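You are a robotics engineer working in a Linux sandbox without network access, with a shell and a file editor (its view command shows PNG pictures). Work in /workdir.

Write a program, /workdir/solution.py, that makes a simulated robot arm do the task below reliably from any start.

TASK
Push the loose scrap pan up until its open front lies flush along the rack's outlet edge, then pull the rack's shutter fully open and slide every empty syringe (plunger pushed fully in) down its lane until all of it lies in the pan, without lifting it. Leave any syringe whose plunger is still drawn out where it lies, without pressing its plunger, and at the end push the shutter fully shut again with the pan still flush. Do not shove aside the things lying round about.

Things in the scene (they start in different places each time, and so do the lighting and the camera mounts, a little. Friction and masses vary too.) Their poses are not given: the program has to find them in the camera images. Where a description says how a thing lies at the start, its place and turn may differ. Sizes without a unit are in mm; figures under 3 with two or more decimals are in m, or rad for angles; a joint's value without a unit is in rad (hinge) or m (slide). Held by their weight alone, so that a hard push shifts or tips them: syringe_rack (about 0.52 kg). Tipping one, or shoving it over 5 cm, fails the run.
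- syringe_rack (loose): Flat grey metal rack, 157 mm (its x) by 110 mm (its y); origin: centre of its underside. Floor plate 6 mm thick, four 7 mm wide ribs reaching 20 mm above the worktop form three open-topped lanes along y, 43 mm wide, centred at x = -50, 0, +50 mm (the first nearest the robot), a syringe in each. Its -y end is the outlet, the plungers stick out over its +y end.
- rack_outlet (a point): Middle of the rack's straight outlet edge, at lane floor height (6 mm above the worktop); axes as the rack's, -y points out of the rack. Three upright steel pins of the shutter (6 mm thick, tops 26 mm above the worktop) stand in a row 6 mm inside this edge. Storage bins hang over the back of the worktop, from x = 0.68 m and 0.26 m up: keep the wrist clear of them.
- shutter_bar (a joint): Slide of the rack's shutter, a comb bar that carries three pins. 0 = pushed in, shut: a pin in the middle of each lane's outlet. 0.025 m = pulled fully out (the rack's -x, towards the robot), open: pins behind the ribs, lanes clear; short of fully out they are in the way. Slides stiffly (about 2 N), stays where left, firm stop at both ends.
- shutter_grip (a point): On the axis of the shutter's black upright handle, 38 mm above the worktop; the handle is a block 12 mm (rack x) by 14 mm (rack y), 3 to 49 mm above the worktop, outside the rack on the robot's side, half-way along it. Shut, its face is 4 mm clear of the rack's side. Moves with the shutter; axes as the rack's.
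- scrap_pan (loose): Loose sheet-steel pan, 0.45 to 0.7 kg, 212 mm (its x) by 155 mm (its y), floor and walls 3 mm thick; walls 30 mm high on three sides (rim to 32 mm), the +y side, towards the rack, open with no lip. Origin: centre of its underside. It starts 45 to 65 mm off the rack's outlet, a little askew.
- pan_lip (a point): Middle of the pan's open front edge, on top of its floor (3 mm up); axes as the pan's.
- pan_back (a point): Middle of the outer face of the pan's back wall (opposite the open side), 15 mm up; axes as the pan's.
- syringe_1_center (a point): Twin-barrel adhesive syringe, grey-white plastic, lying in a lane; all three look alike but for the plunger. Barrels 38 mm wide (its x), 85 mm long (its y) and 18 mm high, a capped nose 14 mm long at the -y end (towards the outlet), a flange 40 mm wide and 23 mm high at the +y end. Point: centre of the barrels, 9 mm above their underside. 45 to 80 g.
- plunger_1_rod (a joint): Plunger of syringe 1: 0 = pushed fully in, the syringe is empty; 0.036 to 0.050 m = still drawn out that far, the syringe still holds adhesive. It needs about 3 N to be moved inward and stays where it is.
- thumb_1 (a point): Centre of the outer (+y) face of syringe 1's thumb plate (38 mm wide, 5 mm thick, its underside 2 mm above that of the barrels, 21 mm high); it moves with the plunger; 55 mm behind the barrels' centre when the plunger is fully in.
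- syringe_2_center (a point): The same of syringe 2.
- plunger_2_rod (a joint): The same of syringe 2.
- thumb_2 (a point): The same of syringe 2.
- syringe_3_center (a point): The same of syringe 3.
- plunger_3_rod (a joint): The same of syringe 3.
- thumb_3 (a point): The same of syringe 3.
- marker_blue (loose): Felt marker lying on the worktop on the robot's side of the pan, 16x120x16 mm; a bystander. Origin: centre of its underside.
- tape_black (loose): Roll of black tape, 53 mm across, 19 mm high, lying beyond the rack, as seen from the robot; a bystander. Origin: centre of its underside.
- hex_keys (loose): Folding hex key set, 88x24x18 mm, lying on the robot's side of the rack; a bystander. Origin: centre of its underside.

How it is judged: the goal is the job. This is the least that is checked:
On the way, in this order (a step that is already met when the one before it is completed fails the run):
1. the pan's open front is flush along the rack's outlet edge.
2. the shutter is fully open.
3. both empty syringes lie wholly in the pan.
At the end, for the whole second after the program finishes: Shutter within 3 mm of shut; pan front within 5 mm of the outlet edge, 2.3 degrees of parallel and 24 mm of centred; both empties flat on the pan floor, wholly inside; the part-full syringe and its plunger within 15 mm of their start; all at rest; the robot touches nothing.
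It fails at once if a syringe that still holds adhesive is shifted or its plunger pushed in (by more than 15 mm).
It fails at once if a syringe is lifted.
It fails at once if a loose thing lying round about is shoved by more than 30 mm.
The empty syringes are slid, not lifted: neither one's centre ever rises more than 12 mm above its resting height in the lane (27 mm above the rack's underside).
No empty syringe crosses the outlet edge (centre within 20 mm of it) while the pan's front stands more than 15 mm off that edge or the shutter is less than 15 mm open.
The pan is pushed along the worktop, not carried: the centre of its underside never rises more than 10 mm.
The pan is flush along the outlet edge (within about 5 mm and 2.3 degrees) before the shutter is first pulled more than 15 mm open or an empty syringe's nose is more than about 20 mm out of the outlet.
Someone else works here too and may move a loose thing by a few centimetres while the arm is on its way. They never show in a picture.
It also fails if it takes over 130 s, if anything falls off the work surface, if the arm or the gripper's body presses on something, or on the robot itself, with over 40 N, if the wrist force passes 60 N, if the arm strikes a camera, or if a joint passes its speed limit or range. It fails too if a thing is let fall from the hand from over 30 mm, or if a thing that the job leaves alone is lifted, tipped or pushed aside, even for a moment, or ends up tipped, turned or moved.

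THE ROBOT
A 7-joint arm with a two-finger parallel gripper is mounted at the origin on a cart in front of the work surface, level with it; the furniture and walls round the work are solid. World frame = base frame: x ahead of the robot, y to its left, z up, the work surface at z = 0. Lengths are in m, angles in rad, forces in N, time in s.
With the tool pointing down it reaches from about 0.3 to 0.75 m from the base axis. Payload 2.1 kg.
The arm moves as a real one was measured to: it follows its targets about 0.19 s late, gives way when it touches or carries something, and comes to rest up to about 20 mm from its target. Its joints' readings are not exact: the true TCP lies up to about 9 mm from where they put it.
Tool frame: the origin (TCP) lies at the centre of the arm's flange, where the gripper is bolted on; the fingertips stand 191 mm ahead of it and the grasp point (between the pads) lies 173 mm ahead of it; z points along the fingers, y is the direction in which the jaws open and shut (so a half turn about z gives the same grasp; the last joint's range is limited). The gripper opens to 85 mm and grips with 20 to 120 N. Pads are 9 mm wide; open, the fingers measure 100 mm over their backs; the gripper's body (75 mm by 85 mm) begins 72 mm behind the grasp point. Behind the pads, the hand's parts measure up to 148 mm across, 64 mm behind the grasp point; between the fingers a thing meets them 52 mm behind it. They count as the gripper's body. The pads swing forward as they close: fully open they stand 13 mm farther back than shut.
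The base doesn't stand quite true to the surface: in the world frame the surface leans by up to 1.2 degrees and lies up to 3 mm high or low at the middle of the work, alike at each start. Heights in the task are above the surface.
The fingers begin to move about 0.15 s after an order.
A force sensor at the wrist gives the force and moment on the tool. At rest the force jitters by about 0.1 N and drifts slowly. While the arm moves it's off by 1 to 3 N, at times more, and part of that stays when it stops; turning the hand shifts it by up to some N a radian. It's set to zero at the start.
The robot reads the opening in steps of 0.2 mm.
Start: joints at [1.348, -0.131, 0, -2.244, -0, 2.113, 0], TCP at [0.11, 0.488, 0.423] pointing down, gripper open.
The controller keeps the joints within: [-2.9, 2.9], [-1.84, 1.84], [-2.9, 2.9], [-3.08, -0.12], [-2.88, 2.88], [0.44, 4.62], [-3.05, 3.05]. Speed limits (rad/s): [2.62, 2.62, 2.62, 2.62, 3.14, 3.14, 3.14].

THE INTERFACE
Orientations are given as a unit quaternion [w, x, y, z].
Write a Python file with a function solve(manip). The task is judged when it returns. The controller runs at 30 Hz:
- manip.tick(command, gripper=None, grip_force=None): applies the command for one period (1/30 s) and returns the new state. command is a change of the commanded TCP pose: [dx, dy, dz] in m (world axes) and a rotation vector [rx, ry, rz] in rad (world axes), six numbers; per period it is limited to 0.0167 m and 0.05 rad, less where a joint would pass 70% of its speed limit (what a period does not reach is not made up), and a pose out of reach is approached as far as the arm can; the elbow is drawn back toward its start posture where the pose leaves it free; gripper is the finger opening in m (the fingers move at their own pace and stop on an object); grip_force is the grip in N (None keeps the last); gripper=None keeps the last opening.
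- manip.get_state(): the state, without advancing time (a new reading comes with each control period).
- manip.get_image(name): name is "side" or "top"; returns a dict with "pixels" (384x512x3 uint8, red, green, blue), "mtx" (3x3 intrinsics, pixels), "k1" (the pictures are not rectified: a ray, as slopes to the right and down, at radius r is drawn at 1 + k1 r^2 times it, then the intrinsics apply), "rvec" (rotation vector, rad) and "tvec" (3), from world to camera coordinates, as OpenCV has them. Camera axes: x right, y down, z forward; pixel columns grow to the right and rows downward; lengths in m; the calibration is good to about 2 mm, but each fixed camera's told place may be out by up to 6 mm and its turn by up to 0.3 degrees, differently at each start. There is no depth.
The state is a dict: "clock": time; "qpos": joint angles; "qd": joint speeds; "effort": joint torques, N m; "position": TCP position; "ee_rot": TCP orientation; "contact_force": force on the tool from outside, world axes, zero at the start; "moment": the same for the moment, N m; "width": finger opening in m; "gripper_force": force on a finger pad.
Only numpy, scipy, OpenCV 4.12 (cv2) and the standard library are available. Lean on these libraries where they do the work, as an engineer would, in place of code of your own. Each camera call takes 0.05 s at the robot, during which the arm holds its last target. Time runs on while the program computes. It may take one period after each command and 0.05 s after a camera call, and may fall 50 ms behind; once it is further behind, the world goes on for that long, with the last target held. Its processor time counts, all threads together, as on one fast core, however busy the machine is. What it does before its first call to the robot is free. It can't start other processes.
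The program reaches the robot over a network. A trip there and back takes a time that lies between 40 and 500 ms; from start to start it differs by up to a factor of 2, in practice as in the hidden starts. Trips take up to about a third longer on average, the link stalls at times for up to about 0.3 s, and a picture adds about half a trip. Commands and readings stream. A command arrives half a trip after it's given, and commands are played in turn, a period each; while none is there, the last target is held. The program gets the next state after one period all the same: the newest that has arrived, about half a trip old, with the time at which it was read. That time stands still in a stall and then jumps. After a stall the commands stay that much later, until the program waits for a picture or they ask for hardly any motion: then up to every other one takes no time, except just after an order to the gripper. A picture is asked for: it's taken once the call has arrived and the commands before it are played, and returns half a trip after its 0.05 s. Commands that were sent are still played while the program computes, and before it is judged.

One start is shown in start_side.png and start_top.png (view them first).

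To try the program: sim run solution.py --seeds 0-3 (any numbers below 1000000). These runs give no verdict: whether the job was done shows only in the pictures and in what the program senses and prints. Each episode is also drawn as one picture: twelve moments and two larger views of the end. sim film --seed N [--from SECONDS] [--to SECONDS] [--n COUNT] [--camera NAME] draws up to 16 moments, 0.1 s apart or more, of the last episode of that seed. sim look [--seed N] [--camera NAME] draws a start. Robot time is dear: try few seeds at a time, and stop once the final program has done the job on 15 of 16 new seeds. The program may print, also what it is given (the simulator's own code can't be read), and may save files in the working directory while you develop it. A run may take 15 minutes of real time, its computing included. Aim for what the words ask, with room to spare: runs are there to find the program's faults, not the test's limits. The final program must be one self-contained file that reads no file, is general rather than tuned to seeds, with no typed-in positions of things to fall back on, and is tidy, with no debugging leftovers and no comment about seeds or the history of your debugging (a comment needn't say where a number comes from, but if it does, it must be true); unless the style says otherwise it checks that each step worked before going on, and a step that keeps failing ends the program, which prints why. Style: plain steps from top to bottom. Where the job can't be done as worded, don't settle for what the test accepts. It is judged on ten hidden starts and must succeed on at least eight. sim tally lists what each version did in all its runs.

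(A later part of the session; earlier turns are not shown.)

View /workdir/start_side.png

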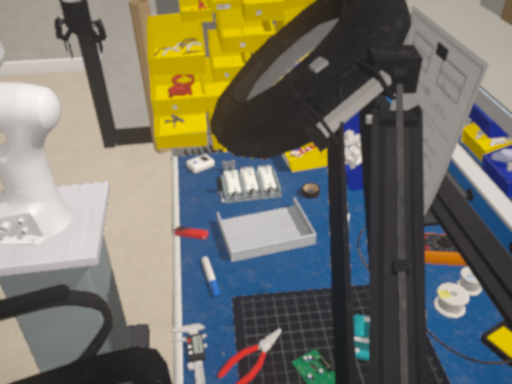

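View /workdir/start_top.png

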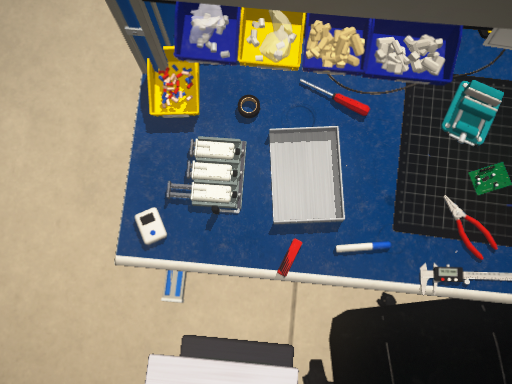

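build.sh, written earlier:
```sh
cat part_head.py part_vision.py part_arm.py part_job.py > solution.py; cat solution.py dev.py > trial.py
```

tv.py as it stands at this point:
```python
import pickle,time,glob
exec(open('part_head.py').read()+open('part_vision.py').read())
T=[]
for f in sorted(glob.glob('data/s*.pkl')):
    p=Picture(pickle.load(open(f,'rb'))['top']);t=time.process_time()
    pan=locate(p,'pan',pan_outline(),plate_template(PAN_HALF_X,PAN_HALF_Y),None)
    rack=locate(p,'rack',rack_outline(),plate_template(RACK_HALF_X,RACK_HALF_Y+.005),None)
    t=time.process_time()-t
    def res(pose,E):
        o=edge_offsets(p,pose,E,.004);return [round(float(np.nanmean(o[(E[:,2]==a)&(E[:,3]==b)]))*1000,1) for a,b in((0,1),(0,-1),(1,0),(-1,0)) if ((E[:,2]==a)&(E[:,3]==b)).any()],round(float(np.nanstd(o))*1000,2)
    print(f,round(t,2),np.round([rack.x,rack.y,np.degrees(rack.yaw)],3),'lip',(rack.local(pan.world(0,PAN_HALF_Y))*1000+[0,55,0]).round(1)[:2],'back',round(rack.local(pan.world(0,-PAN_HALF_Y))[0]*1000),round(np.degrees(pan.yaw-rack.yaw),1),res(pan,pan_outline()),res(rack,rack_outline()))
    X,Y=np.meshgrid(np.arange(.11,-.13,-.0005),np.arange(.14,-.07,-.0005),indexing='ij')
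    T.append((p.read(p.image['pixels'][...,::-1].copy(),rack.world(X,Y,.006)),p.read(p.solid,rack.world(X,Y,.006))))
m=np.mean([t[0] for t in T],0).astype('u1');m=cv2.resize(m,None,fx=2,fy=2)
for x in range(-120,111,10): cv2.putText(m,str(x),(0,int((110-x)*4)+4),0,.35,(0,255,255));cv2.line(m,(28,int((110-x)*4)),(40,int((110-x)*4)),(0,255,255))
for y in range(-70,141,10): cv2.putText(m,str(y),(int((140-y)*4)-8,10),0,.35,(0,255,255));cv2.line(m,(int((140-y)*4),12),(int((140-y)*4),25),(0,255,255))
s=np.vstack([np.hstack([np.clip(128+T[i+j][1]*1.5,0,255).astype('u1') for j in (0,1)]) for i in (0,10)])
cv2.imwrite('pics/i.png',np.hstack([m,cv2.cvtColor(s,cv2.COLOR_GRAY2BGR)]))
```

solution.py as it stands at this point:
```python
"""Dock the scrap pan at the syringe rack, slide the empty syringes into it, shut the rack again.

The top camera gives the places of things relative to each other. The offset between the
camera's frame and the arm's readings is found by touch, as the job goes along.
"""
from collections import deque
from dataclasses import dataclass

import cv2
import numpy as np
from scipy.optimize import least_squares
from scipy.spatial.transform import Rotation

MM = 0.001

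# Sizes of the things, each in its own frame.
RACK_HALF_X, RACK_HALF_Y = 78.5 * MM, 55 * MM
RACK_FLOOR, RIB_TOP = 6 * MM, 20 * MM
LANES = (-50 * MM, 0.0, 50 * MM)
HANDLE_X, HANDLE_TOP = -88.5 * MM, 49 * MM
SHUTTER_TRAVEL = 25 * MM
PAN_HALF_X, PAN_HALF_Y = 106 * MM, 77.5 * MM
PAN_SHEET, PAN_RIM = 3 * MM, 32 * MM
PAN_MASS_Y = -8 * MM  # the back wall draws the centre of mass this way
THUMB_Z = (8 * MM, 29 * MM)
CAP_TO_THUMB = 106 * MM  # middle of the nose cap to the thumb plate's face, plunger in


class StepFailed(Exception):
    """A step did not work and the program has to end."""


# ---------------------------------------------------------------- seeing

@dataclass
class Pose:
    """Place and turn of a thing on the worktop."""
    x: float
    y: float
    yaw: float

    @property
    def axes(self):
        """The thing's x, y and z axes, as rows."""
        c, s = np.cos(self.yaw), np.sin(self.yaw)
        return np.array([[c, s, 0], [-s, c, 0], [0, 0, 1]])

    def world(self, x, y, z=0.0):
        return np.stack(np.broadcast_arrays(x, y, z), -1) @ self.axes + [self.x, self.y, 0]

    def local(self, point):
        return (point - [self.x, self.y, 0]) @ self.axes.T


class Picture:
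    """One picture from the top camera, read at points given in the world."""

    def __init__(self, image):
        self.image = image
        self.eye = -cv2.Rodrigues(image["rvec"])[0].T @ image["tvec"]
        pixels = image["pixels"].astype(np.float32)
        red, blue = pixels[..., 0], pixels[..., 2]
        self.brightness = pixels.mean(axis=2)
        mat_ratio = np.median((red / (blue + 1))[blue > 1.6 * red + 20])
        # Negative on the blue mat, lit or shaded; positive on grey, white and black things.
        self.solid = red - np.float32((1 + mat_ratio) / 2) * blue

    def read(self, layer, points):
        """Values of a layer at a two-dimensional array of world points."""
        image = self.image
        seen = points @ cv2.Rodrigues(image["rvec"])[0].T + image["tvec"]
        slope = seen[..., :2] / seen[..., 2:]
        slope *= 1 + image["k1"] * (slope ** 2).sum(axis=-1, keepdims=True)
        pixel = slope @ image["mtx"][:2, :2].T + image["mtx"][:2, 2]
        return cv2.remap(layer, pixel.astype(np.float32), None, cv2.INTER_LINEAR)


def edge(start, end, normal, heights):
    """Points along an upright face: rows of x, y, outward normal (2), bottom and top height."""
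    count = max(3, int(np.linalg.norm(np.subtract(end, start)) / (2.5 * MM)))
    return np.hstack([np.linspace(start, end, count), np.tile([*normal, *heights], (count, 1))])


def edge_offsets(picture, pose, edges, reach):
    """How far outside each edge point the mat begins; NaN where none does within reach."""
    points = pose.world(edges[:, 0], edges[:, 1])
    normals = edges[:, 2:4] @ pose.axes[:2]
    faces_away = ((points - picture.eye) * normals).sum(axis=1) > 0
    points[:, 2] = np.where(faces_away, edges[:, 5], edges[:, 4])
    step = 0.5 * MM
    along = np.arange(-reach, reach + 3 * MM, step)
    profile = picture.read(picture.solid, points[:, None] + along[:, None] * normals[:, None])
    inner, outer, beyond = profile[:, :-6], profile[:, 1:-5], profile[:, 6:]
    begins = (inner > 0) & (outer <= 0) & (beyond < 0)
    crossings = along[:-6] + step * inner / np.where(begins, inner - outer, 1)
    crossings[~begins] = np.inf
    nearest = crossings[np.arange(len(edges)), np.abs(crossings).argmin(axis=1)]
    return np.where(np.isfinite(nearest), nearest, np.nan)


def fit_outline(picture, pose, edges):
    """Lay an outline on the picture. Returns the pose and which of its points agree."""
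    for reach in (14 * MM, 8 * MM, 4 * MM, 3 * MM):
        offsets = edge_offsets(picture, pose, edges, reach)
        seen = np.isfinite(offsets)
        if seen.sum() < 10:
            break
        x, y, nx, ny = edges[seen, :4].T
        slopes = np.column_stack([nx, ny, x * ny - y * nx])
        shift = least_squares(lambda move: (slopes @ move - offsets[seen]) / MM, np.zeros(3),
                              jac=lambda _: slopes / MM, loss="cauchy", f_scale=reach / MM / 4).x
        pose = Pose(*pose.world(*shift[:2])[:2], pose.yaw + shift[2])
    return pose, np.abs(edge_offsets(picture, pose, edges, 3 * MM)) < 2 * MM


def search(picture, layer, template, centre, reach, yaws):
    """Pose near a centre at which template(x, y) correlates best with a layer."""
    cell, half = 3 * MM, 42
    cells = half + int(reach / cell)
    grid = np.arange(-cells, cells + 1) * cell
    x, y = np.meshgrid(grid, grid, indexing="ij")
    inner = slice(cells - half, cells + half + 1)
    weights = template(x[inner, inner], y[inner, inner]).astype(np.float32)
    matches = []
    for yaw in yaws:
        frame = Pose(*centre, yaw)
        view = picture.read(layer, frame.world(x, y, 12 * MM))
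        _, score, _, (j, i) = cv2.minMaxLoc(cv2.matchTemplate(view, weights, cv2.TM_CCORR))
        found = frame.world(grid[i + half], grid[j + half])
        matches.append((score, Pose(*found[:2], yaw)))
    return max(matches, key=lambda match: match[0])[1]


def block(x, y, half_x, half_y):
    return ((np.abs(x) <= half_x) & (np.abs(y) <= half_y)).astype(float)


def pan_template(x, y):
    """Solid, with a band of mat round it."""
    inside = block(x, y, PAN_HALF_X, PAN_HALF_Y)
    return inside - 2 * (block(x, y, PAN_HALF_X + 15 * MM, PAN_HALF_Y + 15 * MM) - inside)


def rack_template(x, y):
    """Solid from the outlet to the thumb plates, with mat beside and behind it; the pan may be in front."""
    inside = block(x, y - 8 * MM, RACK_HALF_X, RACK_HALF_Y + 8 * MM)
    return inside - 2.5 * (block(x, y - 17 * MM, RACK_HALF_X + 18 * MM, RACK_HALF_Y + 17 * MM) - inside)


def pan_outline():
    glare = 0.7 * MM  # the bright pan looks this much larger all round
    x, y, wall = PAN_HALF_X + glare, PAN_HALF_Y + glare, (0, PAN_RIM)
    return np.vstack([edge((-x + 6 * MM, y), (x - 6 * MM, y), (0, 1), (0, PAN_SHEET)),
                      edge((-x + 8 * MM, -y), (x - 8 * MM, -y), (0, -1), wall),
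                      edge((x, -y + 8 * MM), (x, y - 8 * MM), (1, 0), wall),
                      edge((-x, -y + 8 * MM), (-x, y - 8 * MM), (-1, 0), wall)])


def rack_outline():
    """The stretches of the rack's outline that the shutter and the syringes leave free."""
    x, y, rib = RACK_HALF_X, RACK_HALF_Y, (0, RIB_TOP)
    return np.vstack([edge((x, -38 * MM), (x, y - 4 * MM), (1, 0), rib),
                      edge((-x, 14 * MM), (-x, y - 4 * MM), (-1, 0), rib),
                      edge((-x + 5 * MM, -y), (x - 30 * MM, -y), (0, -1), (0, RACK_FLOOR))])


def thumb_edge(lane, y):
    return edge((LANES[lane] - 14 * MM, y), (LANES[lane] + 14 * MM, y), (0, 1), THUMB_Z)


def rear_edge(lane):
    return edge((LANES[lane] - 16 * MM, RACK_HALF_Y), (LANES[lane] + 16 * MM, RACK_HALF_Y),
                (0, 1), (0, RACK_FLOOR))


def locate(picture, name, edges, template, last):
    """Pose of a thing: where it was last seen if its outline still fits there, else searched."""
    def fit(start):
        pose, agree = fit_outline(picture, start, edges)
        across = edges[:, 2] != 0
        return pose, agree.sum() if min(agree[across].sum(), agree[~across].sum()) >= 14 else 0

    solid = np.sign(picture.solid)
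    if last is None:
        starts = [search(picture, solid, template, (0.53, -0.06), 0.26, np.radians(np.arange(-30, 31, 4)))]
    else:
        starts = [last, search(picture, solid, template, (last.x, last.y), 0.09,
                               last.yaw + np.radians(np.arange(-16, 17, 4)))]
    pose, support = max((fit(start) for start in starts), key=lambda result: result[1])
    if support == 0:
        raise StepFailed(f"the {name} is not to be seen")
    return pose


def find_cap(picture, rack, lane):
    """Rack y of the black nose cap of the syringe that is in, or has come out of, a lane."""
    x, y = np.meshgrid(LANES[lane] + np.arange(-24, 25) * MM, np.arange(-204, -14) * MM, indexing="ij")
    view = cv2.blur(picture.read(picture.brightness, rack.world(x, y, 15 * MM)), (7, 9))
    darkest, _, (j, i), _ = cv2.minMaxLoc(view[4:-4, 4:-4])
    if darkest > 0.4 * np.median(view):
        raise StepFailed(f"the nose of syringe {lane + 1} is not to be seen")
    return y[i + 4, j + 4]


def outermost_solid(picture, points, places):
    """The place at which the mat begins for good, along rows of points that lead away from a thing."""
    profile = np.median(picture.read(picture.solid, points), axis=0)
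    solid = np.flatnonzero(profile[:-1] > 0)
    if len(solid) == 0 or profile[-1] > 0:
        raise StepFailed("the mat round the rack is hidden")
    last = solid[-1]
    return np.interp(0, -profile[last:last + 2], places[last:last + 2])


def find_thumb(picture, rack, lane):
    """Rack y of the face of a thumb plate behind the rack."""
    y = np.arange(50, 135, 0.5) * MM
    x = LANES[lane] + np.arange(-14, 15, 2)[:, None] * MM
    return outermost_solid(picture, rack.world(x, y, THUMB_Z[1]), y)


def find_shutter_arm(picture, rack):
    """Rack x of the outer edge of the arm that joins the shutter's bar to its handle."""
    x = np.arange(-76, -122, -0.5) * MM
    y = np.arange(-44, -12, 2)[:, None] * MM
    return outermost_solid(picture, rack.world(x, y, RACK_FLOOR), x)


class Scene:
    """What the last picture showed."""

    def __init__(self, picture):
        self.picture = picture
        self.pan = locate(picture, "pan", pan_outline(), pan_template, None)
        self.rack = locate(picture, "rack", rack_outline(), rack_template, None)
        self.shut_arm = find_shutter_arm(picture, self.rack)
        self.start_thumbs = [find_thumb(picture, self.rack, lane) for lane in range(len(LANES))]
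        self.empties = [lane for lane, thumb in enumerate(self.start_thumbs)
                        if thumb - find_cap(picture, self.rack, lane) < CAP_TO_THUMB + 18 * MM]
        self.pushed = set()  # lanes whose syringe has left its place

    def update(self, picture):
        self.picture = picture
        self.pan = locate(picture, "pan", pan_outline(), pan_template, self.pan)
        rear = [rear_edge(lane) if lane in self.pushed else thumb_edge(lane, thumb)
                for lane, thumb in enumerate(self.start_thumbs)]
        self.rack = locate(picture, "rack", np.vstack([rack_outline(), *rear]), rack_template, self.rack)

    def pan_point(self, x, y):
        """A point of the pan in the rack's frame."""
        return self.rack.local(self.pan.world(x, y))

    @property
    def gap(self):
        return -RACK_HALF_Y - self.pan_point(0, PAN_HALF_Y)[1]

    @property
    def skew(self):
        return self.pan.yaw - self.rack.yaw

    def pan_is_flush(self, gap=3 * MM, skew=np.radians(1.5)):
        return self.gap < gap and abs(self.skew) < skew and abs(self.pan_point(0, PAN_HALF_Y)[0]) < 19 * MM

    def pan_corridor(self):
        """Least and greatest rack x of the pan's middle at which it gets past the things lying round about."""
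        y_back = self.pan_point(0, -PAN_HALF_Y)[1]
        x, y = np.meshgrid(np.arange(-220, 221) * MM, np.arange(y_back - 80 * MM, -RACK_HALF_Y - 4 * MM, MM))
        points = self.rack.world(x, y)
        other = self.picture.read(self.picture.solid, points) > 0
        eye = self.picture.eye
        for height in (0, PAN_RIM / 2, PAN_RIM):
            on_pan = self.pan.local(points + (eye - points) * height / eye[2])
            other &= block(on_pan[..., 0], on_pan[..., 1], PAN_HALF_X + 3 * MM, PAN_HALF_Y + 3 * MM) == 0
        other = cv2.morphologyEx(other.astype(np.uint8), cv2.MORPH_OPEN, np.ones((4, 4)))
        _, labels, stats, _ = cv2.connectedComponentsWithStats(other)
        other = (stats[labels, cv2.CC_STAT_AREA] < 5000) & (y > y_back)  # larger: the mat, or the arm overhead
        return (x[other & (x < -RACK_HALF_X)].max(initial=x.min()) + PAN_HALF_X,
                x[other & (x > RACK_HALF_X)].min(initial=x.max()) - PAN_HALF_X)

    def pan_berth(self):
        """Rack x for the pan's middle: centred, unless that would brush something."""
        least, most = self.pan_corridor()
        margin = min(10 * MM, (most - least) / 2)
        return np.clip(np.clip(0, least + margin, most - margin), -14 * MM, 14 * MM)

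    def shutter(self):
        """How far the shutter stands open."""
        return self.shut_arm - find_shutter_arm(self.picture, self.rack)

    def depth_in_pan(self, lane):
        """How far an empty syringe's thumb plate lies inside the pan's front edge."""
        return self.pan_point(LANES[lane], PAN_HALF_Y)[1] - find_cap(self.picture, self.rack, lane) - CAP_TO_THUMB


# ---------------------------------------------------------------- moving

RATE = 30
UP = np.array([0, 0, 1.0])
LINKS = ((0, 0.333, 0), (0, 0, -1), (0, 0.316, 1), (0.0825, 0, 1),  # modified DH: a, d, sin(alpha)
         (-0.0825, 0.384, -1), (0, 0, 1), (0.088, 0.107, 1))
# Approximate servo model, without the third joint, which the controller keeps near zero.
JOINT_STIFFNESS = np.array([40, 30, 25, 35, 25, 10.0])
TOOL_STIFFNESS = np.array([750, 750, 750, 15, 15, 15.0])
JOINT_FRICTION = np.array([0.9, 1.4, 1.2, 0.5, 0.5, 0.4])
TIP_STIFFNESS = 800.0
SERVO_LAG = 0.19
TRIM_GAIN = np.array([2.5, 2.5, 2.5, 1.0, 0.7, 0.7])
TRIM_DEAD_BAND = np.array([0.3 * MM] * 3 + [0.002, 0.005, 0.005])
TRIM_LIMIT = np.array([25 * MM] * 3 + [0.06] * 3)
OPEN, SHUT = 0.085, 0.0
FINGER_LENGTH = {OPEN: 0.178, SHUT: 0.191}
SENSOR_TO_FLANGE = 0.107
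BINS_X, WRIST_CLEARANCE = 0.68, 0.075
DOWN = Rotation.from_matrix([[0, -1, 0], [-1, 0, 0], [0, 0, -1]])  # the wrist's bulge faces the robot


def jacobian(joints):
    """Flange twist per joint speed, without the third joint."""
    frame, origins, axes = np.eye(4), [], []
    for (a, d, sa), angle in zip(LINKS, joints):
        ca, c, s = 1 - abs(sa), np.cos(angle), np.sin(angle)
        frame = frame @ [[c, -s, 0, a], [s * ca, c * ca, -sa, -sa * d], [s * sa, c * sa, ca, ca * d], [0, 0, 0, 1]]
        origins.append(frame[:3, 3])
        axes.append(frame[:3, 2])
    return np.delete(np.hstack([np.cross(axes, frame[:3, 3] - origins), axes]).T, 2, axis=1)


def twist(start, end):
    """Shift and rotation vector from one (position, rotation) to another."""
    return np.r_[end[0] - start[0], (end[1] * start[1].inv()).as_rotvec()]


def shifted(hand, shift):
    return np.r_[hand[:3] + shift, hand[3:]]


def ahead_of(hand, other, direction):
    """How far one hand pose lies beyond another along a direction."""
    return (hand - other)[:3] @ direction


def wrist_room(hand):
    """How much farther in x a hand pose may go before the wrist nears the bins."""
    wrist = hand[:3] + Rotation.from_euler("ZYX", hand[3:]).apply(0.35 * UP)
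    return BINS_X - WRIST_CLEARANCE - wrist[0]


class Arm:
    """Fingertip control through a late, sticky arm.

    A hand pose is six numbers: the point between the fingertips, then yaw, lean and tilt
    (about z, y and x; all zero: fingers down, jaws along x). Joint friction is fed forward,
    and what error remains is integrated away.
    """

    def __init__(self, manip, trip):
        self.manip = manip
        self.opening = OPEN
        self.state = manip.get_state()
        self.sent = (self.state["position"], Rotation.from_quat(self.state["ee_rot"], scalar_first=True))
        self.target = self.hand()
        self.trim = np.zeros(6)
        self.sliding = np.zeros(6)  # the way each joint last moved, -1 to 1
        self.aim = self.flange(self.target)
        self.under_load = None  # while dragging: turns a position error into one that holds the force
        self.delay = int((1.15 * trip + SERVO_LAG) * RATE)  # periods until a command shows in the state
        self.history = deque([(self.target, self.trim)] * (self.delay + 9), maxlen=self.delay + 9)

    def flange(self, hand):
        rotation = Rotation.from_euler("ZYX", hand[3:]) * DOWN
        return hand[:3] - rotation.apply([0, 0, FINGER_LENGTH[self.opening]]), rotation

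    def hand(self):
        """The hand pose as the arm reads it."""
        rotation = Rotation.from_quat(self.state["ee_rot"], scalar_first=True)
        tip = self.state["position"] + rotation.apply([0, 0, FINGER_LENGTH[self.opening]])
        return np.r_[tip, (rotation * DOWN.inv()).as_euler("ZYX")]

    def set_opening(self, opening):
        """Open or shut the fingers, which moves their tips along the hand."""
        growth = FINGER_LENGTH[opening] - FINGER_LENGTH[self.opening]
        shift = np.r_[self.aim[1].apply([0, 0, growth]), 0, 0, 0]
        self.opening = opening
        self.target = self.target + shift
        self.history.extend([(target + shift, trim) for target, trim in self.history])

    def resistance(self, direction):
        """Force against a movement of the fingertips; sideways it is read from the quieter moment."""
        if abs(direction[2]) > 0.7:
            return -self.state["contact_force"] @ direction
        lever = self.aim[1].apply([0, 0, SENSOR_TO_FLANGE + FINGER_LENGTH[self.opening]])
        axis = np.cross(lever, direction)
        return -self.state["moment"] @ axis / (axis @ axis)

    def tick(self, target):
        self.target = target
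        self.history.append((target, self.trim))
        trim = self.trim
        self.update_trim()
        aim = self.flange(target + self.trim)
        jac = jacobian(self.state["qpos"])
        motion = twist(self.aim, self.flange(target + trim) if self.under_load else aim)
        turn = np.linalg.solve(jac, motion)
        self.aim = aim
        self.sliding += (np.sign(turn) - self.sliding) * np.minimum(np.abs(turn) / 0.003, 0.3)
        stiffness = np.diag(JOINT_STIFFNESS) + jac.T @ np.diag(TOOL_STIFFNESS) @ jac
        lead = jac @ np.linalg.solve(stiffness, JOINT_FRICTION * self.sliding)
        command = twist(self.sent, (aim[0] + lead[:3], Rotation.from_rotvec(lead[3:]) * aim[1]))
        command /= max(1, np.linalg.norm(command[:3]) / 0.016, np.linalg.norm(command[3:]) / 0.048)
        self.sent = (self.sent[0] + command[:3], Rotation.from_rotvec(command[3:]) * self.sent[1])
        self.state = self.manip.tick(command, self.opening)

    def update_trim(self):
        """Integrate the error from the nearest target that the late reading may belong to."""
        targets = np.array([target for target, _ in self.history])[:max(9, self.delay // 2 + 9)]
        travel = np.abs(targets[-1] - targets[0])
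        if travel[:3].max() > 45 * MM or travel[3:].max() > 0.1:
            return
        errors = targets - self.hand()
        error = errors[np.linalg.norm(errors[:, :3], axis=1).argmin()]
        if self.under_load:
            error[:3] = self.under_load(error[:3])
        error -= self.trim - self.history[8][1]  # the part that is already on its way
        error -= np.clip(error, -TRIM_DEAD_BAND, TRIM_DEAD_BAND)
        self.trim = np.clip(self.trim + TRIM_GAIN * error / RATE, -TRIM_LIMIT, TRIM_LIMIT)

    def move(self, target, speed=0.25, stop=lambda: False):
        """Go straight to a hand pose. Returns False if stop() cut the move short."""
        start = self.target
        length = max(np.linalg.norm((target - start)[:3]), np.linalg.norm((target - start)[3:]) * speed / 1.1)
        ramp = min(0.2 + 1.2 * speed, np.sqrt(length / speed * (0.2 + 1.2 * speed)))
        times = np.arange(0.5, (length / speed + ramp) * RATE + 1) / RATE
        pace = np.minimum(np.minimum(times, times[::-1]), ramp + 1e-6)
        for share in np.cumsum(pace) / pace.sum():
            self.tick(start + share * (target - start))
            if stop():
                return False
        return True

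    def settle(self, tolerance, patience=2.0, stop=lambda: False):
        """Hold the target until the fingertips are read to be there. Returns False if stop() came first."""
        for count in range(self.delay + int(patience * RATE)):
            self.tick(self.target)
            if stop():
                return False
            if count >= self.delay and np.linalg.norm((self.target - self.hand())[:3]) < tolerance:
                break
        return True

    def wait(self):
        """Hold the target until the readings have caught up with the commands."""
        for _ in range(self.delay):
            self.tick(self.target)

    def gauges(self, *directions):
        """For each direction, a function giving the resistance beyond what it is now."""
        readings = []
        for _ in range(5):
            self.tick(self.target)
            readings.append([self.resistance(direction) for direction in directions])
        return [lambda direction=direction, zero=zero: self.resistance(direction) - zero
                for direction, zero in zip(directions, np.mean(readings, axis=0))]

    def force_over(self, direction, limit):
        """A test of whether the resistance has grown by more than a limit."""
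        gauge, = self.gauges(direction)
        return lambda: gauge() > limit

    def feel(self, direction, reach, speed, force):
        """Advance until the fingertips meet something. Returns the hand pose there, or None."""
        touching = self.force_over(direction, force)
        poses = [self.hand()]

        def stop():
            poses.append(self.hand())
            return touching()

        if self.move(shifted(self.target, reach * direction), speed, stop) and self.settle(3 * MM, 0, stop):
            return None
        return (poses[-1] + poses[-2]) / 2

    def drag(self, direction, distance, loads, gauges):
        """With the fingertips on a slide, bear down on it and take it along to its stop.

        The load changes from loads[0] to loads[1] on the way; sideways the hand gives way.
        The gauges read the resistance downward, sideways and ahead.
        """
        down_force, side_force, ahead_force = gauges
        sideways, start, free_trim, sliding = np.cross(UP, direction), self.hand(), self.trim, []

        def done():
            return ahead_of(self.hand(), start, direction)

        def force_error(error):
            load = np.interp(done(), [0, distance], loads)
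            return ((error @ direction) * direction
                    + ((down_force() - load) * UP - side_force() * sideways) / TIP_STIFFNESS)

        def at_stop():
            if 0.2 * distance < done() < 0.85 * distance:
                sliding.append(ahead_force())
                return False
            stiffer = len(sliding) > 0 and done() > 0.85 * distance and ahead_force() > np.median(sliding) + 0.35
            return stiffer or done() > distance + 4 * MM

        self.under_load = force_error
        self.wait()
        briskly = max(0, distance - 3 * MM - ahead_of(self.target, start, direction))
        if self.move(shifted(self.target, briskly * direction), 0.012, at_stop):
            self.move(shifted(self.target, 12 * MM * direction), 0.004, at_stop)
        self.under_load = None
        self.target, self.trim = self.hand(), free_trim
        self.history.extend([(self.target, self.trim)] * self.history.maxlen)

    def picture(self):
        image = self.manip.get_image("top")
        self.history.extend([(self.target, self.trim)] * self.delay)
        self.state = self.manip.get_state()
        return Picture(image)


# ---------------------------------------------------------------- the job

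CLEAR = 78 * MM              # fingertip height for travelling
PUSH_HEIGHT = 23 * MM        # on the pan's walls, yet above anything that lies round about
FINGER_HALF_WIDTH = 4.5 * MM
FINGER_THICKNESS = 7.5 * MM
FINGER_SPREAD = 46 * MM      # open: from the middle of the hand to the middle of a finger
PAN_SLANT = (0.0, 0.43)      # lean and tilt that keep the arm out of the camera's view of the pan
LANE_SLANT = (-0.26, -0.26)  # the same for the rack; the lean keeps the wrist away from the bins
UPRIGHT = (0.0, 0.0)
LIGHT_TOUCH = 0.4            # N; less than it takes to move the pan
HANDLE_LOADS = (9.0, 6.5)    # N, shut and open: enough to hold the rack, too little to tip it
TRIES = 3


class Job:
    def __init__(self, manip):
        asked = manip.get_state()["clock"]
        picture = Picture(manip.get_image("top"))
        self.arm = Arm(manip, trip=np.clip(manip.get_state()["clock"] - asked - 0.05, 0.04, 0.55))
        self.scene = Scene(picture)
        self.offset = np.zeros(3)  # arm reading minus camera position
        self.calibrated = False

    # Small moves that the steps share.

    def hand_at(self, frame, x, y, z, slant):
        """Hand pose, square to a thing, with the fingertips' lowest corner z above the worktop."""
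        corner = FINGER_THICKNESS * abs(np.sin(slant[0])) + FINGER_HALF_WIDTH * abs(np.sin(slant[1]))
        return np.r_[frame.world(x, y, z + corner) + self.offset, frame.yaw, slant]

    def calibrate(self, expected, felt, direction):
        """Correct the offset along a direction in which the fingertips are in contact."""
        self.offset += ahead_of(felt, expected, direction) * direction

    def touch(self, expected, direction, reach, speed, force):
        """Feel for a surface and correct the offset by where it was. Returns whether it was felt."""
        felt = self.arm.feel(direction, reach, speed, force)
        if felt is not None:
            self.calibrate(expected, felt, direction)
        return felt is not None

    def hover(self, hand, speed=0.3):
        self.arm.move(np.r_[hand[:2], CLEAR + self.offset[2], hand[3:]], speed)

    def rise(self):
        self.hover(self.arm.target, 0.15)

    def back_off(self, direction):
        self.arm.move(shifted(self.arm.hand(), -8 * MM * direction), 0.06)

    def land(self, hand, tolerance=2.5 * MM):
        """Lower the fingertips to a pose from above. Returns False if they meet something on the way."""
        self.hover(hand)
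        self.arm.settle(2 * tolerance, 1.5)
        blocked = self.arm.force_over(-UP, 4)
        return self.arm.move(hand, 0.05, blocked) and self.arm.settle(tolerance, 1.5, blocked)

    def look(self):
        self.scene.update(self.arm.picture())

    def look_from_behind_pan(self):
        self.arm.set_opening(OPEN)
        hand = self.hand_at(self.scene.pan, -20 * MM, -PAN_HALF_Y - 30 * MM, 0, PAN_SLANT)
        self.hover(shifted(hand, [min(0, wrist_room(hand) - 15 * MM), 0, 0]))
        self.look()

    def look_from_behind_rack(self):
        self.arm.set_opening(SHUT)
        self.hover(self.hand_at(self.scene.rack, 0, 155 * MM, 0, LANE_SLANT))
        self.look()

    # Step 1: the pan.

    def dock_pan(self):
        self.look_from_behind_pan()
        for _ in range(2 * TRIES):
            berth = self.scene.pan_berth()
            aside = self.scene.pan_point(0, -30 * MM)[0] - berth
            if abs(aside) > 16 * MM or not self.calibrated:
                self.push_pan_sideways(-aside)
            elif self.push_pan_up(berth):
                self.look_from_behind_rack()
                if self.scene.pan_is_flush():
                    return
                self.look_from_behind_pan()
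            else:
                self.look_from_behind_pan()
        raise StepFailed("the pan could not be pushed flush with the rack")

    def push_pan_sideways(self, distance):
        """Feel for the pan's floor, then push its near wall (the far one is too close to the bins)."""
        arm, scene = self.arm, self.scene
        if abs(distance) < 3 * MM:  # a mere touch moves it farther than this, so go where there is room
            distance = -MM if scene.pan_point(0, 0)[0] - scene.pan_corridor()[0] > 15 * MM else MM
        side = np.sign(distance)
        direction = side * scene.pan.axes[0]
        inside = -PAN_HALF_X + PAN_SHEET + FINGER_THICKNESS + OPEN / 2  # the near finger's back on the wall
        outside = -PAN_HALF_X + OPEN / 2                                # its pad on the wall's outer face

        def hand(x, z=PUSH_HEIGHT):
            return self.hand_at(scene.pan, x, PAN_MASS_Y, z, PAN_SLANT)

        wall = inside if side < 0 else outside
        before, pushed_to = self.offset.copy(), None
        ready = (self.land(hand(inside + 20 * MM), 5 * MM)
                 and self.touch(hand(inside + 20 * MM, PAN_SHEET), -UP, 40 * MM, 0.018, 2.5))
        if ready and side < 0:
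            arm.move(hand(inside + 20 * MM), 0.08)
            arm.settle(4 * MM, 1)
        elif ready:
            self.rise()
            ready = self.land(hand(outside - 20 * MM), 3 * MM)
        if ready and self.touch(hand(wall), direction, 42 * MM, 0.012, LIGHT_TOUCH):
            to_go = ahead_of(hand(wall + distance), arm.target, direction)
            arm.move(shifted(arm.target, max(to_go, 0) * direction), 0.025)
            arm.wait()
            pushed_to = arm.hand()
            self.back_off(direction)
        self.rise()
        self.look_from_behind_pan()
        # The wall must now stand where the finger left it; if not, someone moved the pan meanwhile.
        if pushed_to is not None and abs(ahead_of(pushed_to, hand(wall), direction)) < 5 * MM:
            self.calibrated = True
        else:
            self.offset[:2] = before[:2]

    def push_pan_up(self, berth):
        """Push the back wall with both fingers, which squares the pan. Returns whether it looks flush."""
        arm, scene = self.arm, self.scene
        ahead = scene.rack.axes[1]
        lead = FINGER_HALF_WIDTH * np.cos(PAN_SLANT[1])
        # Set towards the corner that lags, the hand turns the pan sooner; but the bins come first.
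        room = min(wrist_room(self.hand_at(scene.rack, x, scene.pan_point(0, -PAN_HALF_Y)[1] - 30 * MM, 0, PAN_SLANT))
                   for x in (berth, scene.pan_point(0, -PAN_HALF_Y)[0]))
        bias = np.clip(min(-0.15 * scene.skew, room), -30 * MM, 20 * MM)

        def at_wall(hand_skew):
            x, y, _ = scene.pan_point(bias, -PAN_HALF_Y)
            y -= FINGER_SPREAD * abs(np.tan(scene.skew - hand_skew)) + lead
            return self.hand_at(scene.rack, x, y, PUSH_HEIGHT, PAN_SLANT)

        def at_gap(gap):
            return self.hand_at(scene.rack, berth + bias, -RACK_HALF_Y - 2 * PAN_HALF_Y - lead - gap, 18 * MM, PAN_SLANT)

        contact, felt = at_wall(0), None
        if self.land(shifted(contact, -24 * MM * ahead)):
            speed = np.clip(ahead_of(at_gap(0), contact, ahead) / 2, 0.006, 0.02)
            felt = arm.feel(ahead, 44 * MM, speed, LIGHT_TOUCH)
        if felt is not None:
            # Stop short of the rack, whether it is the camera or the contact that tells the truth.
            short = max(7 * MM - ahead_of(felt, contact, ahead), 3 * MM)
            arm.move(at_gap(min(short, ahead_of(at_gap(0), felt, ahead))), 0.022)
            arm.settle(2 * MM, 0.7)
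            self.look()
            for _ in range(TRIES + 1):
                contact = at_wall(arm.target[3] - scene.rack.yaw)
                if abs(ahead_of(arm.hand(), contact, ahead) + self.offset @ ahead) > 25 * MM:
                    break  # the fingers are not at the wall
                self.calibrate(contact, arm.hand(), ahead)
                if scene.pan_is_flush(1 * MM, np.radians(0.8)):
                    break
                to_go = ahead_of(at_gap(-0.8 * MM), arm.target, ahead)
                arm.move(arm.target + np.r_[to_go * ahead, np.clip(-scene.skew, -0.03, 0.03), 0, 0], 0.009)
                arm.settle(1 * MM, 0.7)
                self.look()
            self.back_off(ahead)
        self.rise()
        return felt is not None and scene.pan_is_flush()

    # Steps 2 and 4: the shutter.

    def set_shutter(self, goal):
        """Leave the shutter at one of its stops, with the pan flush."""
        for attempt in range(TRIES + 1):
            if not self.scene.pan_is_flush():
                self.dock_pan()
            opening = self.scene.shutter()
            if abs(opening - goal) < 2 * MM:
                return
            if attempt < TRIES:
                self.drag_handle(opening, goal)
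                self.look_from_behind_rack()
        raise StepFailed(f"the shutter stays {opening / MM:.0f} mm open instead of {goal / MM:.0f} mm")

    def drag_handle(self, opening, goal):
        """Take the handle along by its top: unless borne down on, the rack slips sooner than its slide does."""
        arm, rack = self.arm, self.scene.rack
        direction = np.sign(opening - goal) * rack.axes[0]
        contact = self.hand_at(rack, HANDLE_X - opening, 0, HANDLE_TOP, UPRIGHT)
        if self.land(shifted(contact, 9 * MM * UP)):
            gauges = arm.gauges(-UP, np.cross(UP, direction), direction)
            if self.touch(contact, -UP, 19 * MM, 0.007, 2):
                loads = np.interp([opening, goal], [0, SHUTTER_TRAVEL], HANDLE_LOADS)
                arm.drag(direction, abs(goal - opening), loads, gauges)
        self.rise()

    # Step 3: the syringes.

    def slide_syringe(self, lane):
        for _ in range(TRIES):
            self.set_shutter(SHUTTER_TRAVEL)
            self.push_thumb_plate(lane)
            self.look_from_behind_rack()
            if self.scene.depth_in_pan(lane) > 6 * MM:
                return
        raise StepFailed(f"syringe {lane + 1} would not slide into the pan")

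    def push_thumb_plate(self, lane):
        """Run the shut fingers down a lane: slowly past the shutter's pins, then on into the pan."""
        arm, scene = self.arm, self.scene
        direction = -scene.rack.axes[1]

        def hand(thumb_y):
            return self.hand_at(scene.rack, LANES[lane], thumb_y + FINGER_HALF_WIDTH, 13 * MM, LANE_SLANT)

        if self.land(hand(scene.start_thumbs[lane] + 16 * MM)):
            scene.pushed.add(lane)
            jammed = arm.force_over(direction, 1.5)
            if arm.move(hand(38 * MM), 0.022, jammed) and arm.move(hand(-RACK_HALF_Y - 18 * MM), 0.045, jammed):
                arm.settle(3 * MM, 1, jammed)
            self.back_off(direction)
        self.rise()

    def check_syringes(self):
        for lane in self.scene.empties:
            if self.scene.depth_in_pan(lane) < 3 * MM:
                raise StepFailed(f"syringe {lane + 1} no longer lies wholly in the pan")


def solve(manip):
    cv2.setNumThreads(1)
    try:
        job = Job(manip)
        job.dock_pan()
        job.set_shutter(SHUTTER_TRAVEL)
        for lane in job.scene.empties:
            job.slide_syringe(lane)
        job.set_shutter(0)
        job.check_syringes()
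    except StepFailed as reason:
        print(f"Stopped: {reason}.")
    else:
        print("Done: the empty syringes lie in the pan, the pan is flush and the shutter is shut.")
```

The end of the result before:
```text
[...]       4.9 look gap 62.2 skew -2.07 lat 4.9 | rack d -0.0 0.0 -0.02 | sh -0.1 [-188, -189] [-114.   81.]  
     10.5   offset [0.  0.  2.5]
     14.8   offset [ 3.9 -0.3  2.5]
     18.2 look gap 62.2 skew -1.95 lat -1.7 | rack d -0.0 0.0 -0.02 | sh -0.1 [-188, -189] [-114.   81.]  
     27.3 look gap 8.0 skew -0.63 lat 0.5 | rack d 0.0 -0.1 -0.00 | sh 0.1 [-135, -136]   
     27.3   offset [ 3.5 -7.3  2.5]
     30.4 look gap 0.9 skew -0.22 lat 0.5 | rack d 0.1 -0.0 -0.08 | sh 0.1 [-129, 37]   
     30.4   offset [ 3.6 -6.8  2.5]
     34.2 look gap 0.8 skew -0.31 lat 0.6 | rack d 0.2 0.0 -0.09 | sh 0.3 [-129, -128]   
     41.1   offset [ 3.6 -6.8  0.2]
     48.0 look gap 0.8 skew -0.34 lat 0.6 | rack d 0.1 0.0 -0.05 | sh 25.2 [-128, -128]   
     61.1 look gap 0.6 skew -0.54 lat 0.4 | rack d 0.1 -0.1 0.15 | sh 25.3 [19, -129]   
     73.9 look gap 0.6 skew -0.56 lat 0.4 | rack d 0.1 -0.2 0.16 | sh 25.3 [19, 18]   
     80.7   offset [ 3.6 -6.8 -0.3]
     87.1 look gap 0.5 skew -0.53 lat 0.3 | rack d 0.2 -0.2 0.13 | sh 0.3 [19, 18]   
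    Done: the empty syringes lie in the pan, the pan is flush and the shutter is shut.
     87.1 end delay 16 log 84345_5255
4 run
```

```bash
cd /workdir; python3 - <<'E'
s=open('part_vision.py').read()
s=s.replace("np.arange(-220, 221)","np.arange(-160, 161)").replace("y_back - 80 * MM","y_back - 100 * MM").replace("# larger: the mat, or the arm overhead","# larger: the blue mat, or the arm overhead")
s=s.replace("other = (stats[labels, cv2.CC_STAT_AREA] < 5000) & (y > y_back)  # larger: the blue mat, or the arm overhead","small = stats[labels, cv2.CC_STAT_AREA] < 5000  # a larger patch is the arm overhead\n        other = (labels > 0) & small & (y > y_back)")
open('part_vision.py','w').write(s)
s=open('part_job.py').read()
s=s.replace("short = max(7 * MM - ahead_of(felt, contact, ahead), 3 * MM)","short = 7 * MM + max(0, ahead_of(contact, felt, ahead))")
s=s.replace('''            for _ in range(TRIES + 1):
                contact = at_wall''','''            for attempt in range(TRIES):
                contact = at_wall''')
s=s.replace("if scene.pan_is_flush(1 * MM, np.radians(0.8)):","if attempt > 0 and scene.pan_is_flush(2 * MM, np.radians(0.9)):")
s=s.replace("at_gap(-0.8 * MM), arm.target","at_gap(-0.8 * MM if attempt == 0 else 0.5 * MM), arm.target")
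open('part_job.py','w').write(s)
E
sh build.sh; python3 - <<'E'
import pickle,glob
from solution import *
for f in glob.glob('data/r*.pkl'):
    P=pickle.load(open(f,'rb'))[2];s=Scene(Picture(P[0][0]));o=[]
    for im,t in P[:3]: s.update(Picture(im));o.append(np.round(np.array(s.pan_corridor())*1e3).tolist())
    print(f,o)
E
cat > inj1.py <<'E'

# the pan really is pushed 35 mm aside first; later its pose is made stale before the push up
_dock=Job.dock_pan;_up=Job.push_pan_up;_n=[0,0]
def dock(self):
    if not _n[0]:
        _n[0]=1;self.look_from_behind_pan();self.push_pan_sideways(INJ);self.calibrated=False;self.offset[:]=0;print('--- injected')
    _dock(self)
def up(self,b):
    if not _n[1]:
        _n[1]=1;self.scene.pan.y+=STALE;print('--- stale')
    return _up(self,b)
Job.dock_pan=dock;Job.push_pan_up=up
E
cat > inj2.py <<'E'

# stale pan pose before the sideways push, stale rack pose before the first drag
_side=Job.push_pan_sideways;_dr=Job.drag_handle;_n=[0,0]
def side(self,d):
    if not _n[0]:
        _n[0]=1;self.scene.pan.x+=.015;self.scene.pan.y+=.025;print('--- stale pan')
    _side(self,d)
def dr(self,*a):
    if not _n[1]:
        _n[1]=1;r=self.scene.rack;self.scene.rack=Pose(r.x+.02,r.y+.02,r.yaw);print('--- stale rack')
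    _dr(self,*a)
Job.push_pan_sideways=side;Job.drag_handle=dr
E
(cat solution.py; echo 'INJ,STALE=-.035,.022'; cat inj1.py dev.py) > ta.py; (cat solution.py; echo 'INJ,STALE=.035,-.014'; cat inj1.py dev.py) > tb.py; cat solution.py inj2.py dev.py > tc.py
(sim run ta.py --seeds 0; sim run tb.py --seeds 12; sim run tc.py --seeds 14) | grep -v -e dragged -e drawn
```

```text
data/r16911_5341.pkl [[-22.0, 54.0], [-22.0, 54.0], [-22.0, 54.0]]
data/r20278_5394.pkl [[-24.0, 54.0], [-54.0, 54.0], [-24.0, 54.0]]
data/r84021_5186.pkl [[-9.0, 53.0], [-9.0, 53.0], [-9.0, 53.0]]
data/r77481_5228.pkl [[-35.0, 54.0], [-35.0, 54.0], [-35.0, 54.0]]
data/r31628_5488.pkl [[-27.0, 9.0], [-27.0, 9.0], [-27.0, 9.0]]
data/r87547_5294.pkl [[-36.0, 54.0], [-54.0, 54.0], [-36.0, 54.0]]
data/r75125_5310.pkl [[5.0, 54.0], [5.0, 54.0], [5.0, 54.0]]
data/r68773_5391.pkl [[-21.0, 54.0], [-21.0, 54.0], [-22.0, 54.0]]
data/r84345_5255.pkl [[-25.0, 54.0], [-54.0, 54.0], [-25.0, 54.0]]
data/r55674_5265.pkl [[-24.0, 54.0], [-24.0, 54.0], [-24.0, 54.0]]
data/r46323_5292.pkl [[-27.0, 27.0], [-54.0, 27.0], [-27.0, 27.0]]
data/r57261_5121.pkl [[-28.0, 22.0], [-54.0, 22.0], [-28.0, 23.0]]
data/r44474_5199.pkl [[-29.0, 53.0], [-29.0, 53.0], [-29.0, 53.0]]
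data/r45655_5352.pkl [[-35.0, 54.0], [-35.0, 54.0], [-35.0, 54.0]]
data/r57930_5421.pkl [[-21.0, 54.0], [-21.0, 54.0], [-21.0, 54.0]]
data/r47570_5429.pkl [[-54.0, 26.0], [-54.0, 26.0], [-54.0, 26.0]]
seed 0: ran (116.82 s, 1.69 s of it while the program computed)
  peaks (forces smoothed over 0.04 s; joint_speed as a share of its limit): {'wrist_N': 12.3, 'joint_speed': 0.65}
  printed:
      0.7 look gap 46.9 skew 3.32 lat 1.6 | rack d 0.0 0.0 0.00 | sh 0.0 [-177, -170] [-54.  26.] [0, 2] [0.547 0.056]
      4.9 look gap 46.8 skew 3.33 lat 1.6 | rack d -0.0 -0.0 -0.02 | sh -0.0 [-177, -170] [-54.  26.]  
     10.8   offset [0. 0. 2.]
     15.7   offset [-1.5  0.   2. ]
     20.6 look gap 48.8 skew 2.63 lat -31.8 | rack d -0.0 -0.0 -0.02 | sh -0.0 [-178, -172] [-54.  26.]  
    --- injected
     21.8 look gap 48.8 skew 2.62 lat -31.8 | rack d -0.0 -0.0 -0.02 | sh -0.0 [-179, -172]   
     27.8   offset [0. 0. 2.]
     34.8   offset [-1.2  0.   2. ]
     39.5 look gap 46.8 skew 1.72 lat -4.8 | rack d -0.0 -0.0 -0.02 | sh -0.0 [-175, -171]   
    --- stale
     42.6   LAND BLOCKED
     44.5 look gap 46.8 skew 1.70 lat -4.7 | rack d -0.0 -0.0 -0.02 | sh -0.0 [-175, -171]   
     53.4 look gap 10.6 skew -1.18 lat 3.2 | rack d -0.0 -0.0 -0.03 | sh -0.1 [-137, -138]   
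     53.4   offset [-1.4 -2.5  2. ]
     57.0 look gap -0.0 skew 0.31 lat 2.2 | rack d -0.1 0.4 -0.67 | sh -0.1 [-127, -125]   
     57.0   offset [-1.4 -2.4  2. ]
     60.8 look gap 0.2 skew 0.14 lat 2.3 | rack d -0.2 0.4 -0.58 | sh -0.1 [-127, -126]   
     67.4   offset [-1.4 -2.4 -0.2]
     74.8 look gap 0.2 skew 0.14 lat 2.3 | rack d -0.2 0.4 -0.55 | sh 24.9 [-127, -125]   
     89.1 look gap 0.5 skew 0.27 lat 2.4 | rack d -0.2 0.7 -0.67 | sh 24.8 [22, -125]   
    102.9 look gap 0.5 skew 0.09 lat 2.2 | rack d -0.1 0.8 -0.49 | sh 24.9 [22, 20]   
    109.1   offset [-1.4 -2.4 -0.7]
    115.2 look gap 0.5 skew 0.03 lat 2.2 | rack d -0.1 0.7 -0.46 | sh -0.1 [23, 20]   
    Done: the empty syringes lie in the pan, the pan is flush and the shutter is shut.
    115.2 end delay 20 log 47570_5429
1 run
seed 12: ran (122.57 s, 1.62 s of it while the program computed)
  peaks (forces smoothed over 0.04 s; joint_speed as a share of its limit): {'wrist_N': 11.36, 'joint_speed': 0.67}
  printed:
      0.4 look gap 60.6 skew -5.34 lat 5.8 | rack d 0.0 0.0 0.00 | sh 0.0 [-183, -193] [ 5. 54.] [0, 2] [0.533 0.003]
      4.7 look gap 60.5 skew -5.41 lat 5.7 | rack d -0.0 -0.0 0.00 | sh -0.0 [-183, -193] [ 5. 54.]  
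      9.9   offset [0.  0.  2.7]
     16.5   offset [ 3.1 -0.4  2.7]
     21.2 look gap 65.5 skew -5.75 lat 39.4 | rack d -0.0 -0.0 0.00 | sh -0.0 [-188, -199] [ 5. 54.]  
    --- injected
     22.2 look gap 65.5 skew -5.76 lat 39.4 | rack d -0.0 -0.0 0.00 | sh -0.0 [-187, -199]   
     27.5   offset [0.  0.  3.3]
     31.9   offset [ 3.1 -0.4  3.3]
     35.9 look gap 64.1 skew -5.33 lat 25.3 | rack d -0.0 -0.0 0.00 | sh 0.0 [-187, -197]   
     41.6   offset [0.  0.  3.1]
     48.6   offset [ 2.7 -0.4  3.1]
     51.9 look gap 64.5 skew -5.60 lat 29.1 | rack d -0.0 -0.0 0.00 | sh 0.0 [-187, -197]   
    --- stale
     62.3 look gap 1.5 skew -1.07 lat 17.9 | rack d -0.0 -0.0 -0.05 | sh -0.0 [-128, -130]   
     62.3   offset [ 2.5 -7.5  3.1]
     64.3 look gap -0.4 skew 0.13 lat 17.9 | rack d 0.2 1.0 -0.72 | sh 0.1 [-127, -128]   
     64.3   offset [ 2.5 -7.   3.1]
     68.0 look gap -0.4 skew 0.10 lat 18.0 | rack d 0.2 1.1 -0.72 | sh 0.1 [-127, -127]   
     75.4   offset [ 2.5 -7.   0.2]
     81.9 look gap -0.4 skew 0.10 lat 18.0 | rack d 0.2 1.1 -0.71 | sh 25.0 [-127, -127]   
     94.6 look gap -0.4 skew 0.16 lat 18.1 | rack d 0.2 1.1 -0.77 | sh 25.0 [19, -127]   
    107.5 look gap -0.2 skew 0.02 lat 17.9 | rack d 0.2 1.2 -0.64 | sh 25.0 [19, 23]   
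    114.8   offset [ 2.5 -7.  -0. ]
    121.0 look gap -0.2 skew 0.02 lat 17.9 | rack d 0.2 1.2 -0.63 | sh 0.2 [19, 23]   
    Done: the empty syringes lie in the pan, the pan is flush and the shutter is shut.
    121.0 end delay 14 log 75125_5310
1 run
seed 14: ran (111.33 s, 1.77 s of it while the program computed)
  peaks (forces smoothed over 0.04 s; joint_speed as a share of its limit): {'wrist_N': 10.39, 'joint_speed': 0.64}
  printed:
      0.6 look gap 54.1 skew 3.00 lat -0.8 | rack d 0.0 0.0 0.00 | sh 0.0 [-182, -180] [-21.  54.] [0, 1] [0.559 0.051]
      4.8 look gap 54.2 skew 3.09 lat -1.0 | rack d -0.0 -0.0 -0.03 | sh -0.1 [-182, -126] [-21.  54.]  
    --- stale pan
     10.3   offset [0.  0.  2.3]
     15.8   offset [-15.6  -2.1   2.3]
     18.9 look gap 53.9 skew 3.79 lat -7.4 | rack d -0.0 -0.0 -0.01 | sh -0.0 [-182, -180] [-21.  54.]  
     24.4   offset [0.  0.  2.7]
     28.8   offset [1.7 0.3 2.7]
     32.1 look gap 54.3 skew 4.16 lat -13.3 | rack d -0.0 -0.0 -0.01 | sh -0.0 [-183, -180]   
     40.6 look gap 9.1 skew -0.65 lat -1.8 | rack d -0.0 -0.0 -0.02 | sh -0.0 [-134, -135]   
     40.6   offset [  2.6 -11.1   2.7]
     43.6 look gap 0.1 skew 0.13 lat -2.8 | rack d -0.1 0.1 -0.19 | sh -0.1 [-125, -126]   
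     43.6   offset [  2.7 -11.2   2.7]
     47.4 look gap 0.1 skew 0.09 lat -2.6 | rack d -0.1 0.1 -0.18 | sh -0.1 [-125, -126]   
    --- stale rack
     55.3   FELT NOTHING
     57.7 look gap 0.1 skew 0.10 lat -2.6 | rack d -0.1 0.1 -0.19 | sh -0.1 [-125, -126]   
     64.7   offset [  2.7 -11.2   0.3]
     71.4 look gap 0.1 skew 0.11 lat -2.5 | rack d -0.2 0.1 -0.19 | sh 24.9 [-125, -126]   
     84.7 look gap 0.1 skew 0.17 lat -2.4 | rack d -0.2 0.1 -0.25 | sh 24.8 [22, -126]   
     97.2 look gap 0.2 skew 0.19 lat -2.4 | rack d -0.2 0.2 -0.27 | sh 24.8 [22, 18]   
    103.4   offset [  2.7 -11.2   0.4]
    109.7 look gap 0.2 skew 0.18 lat -2.4 | rack d -0.2 0.2 -0.27 | sh -0.2 [22, 18]   
    Done: the empty syringes lie in the pan, the pan is flush and the shutter is shut.
    109.7 end delay 14 log 57930_5421
1 run
```

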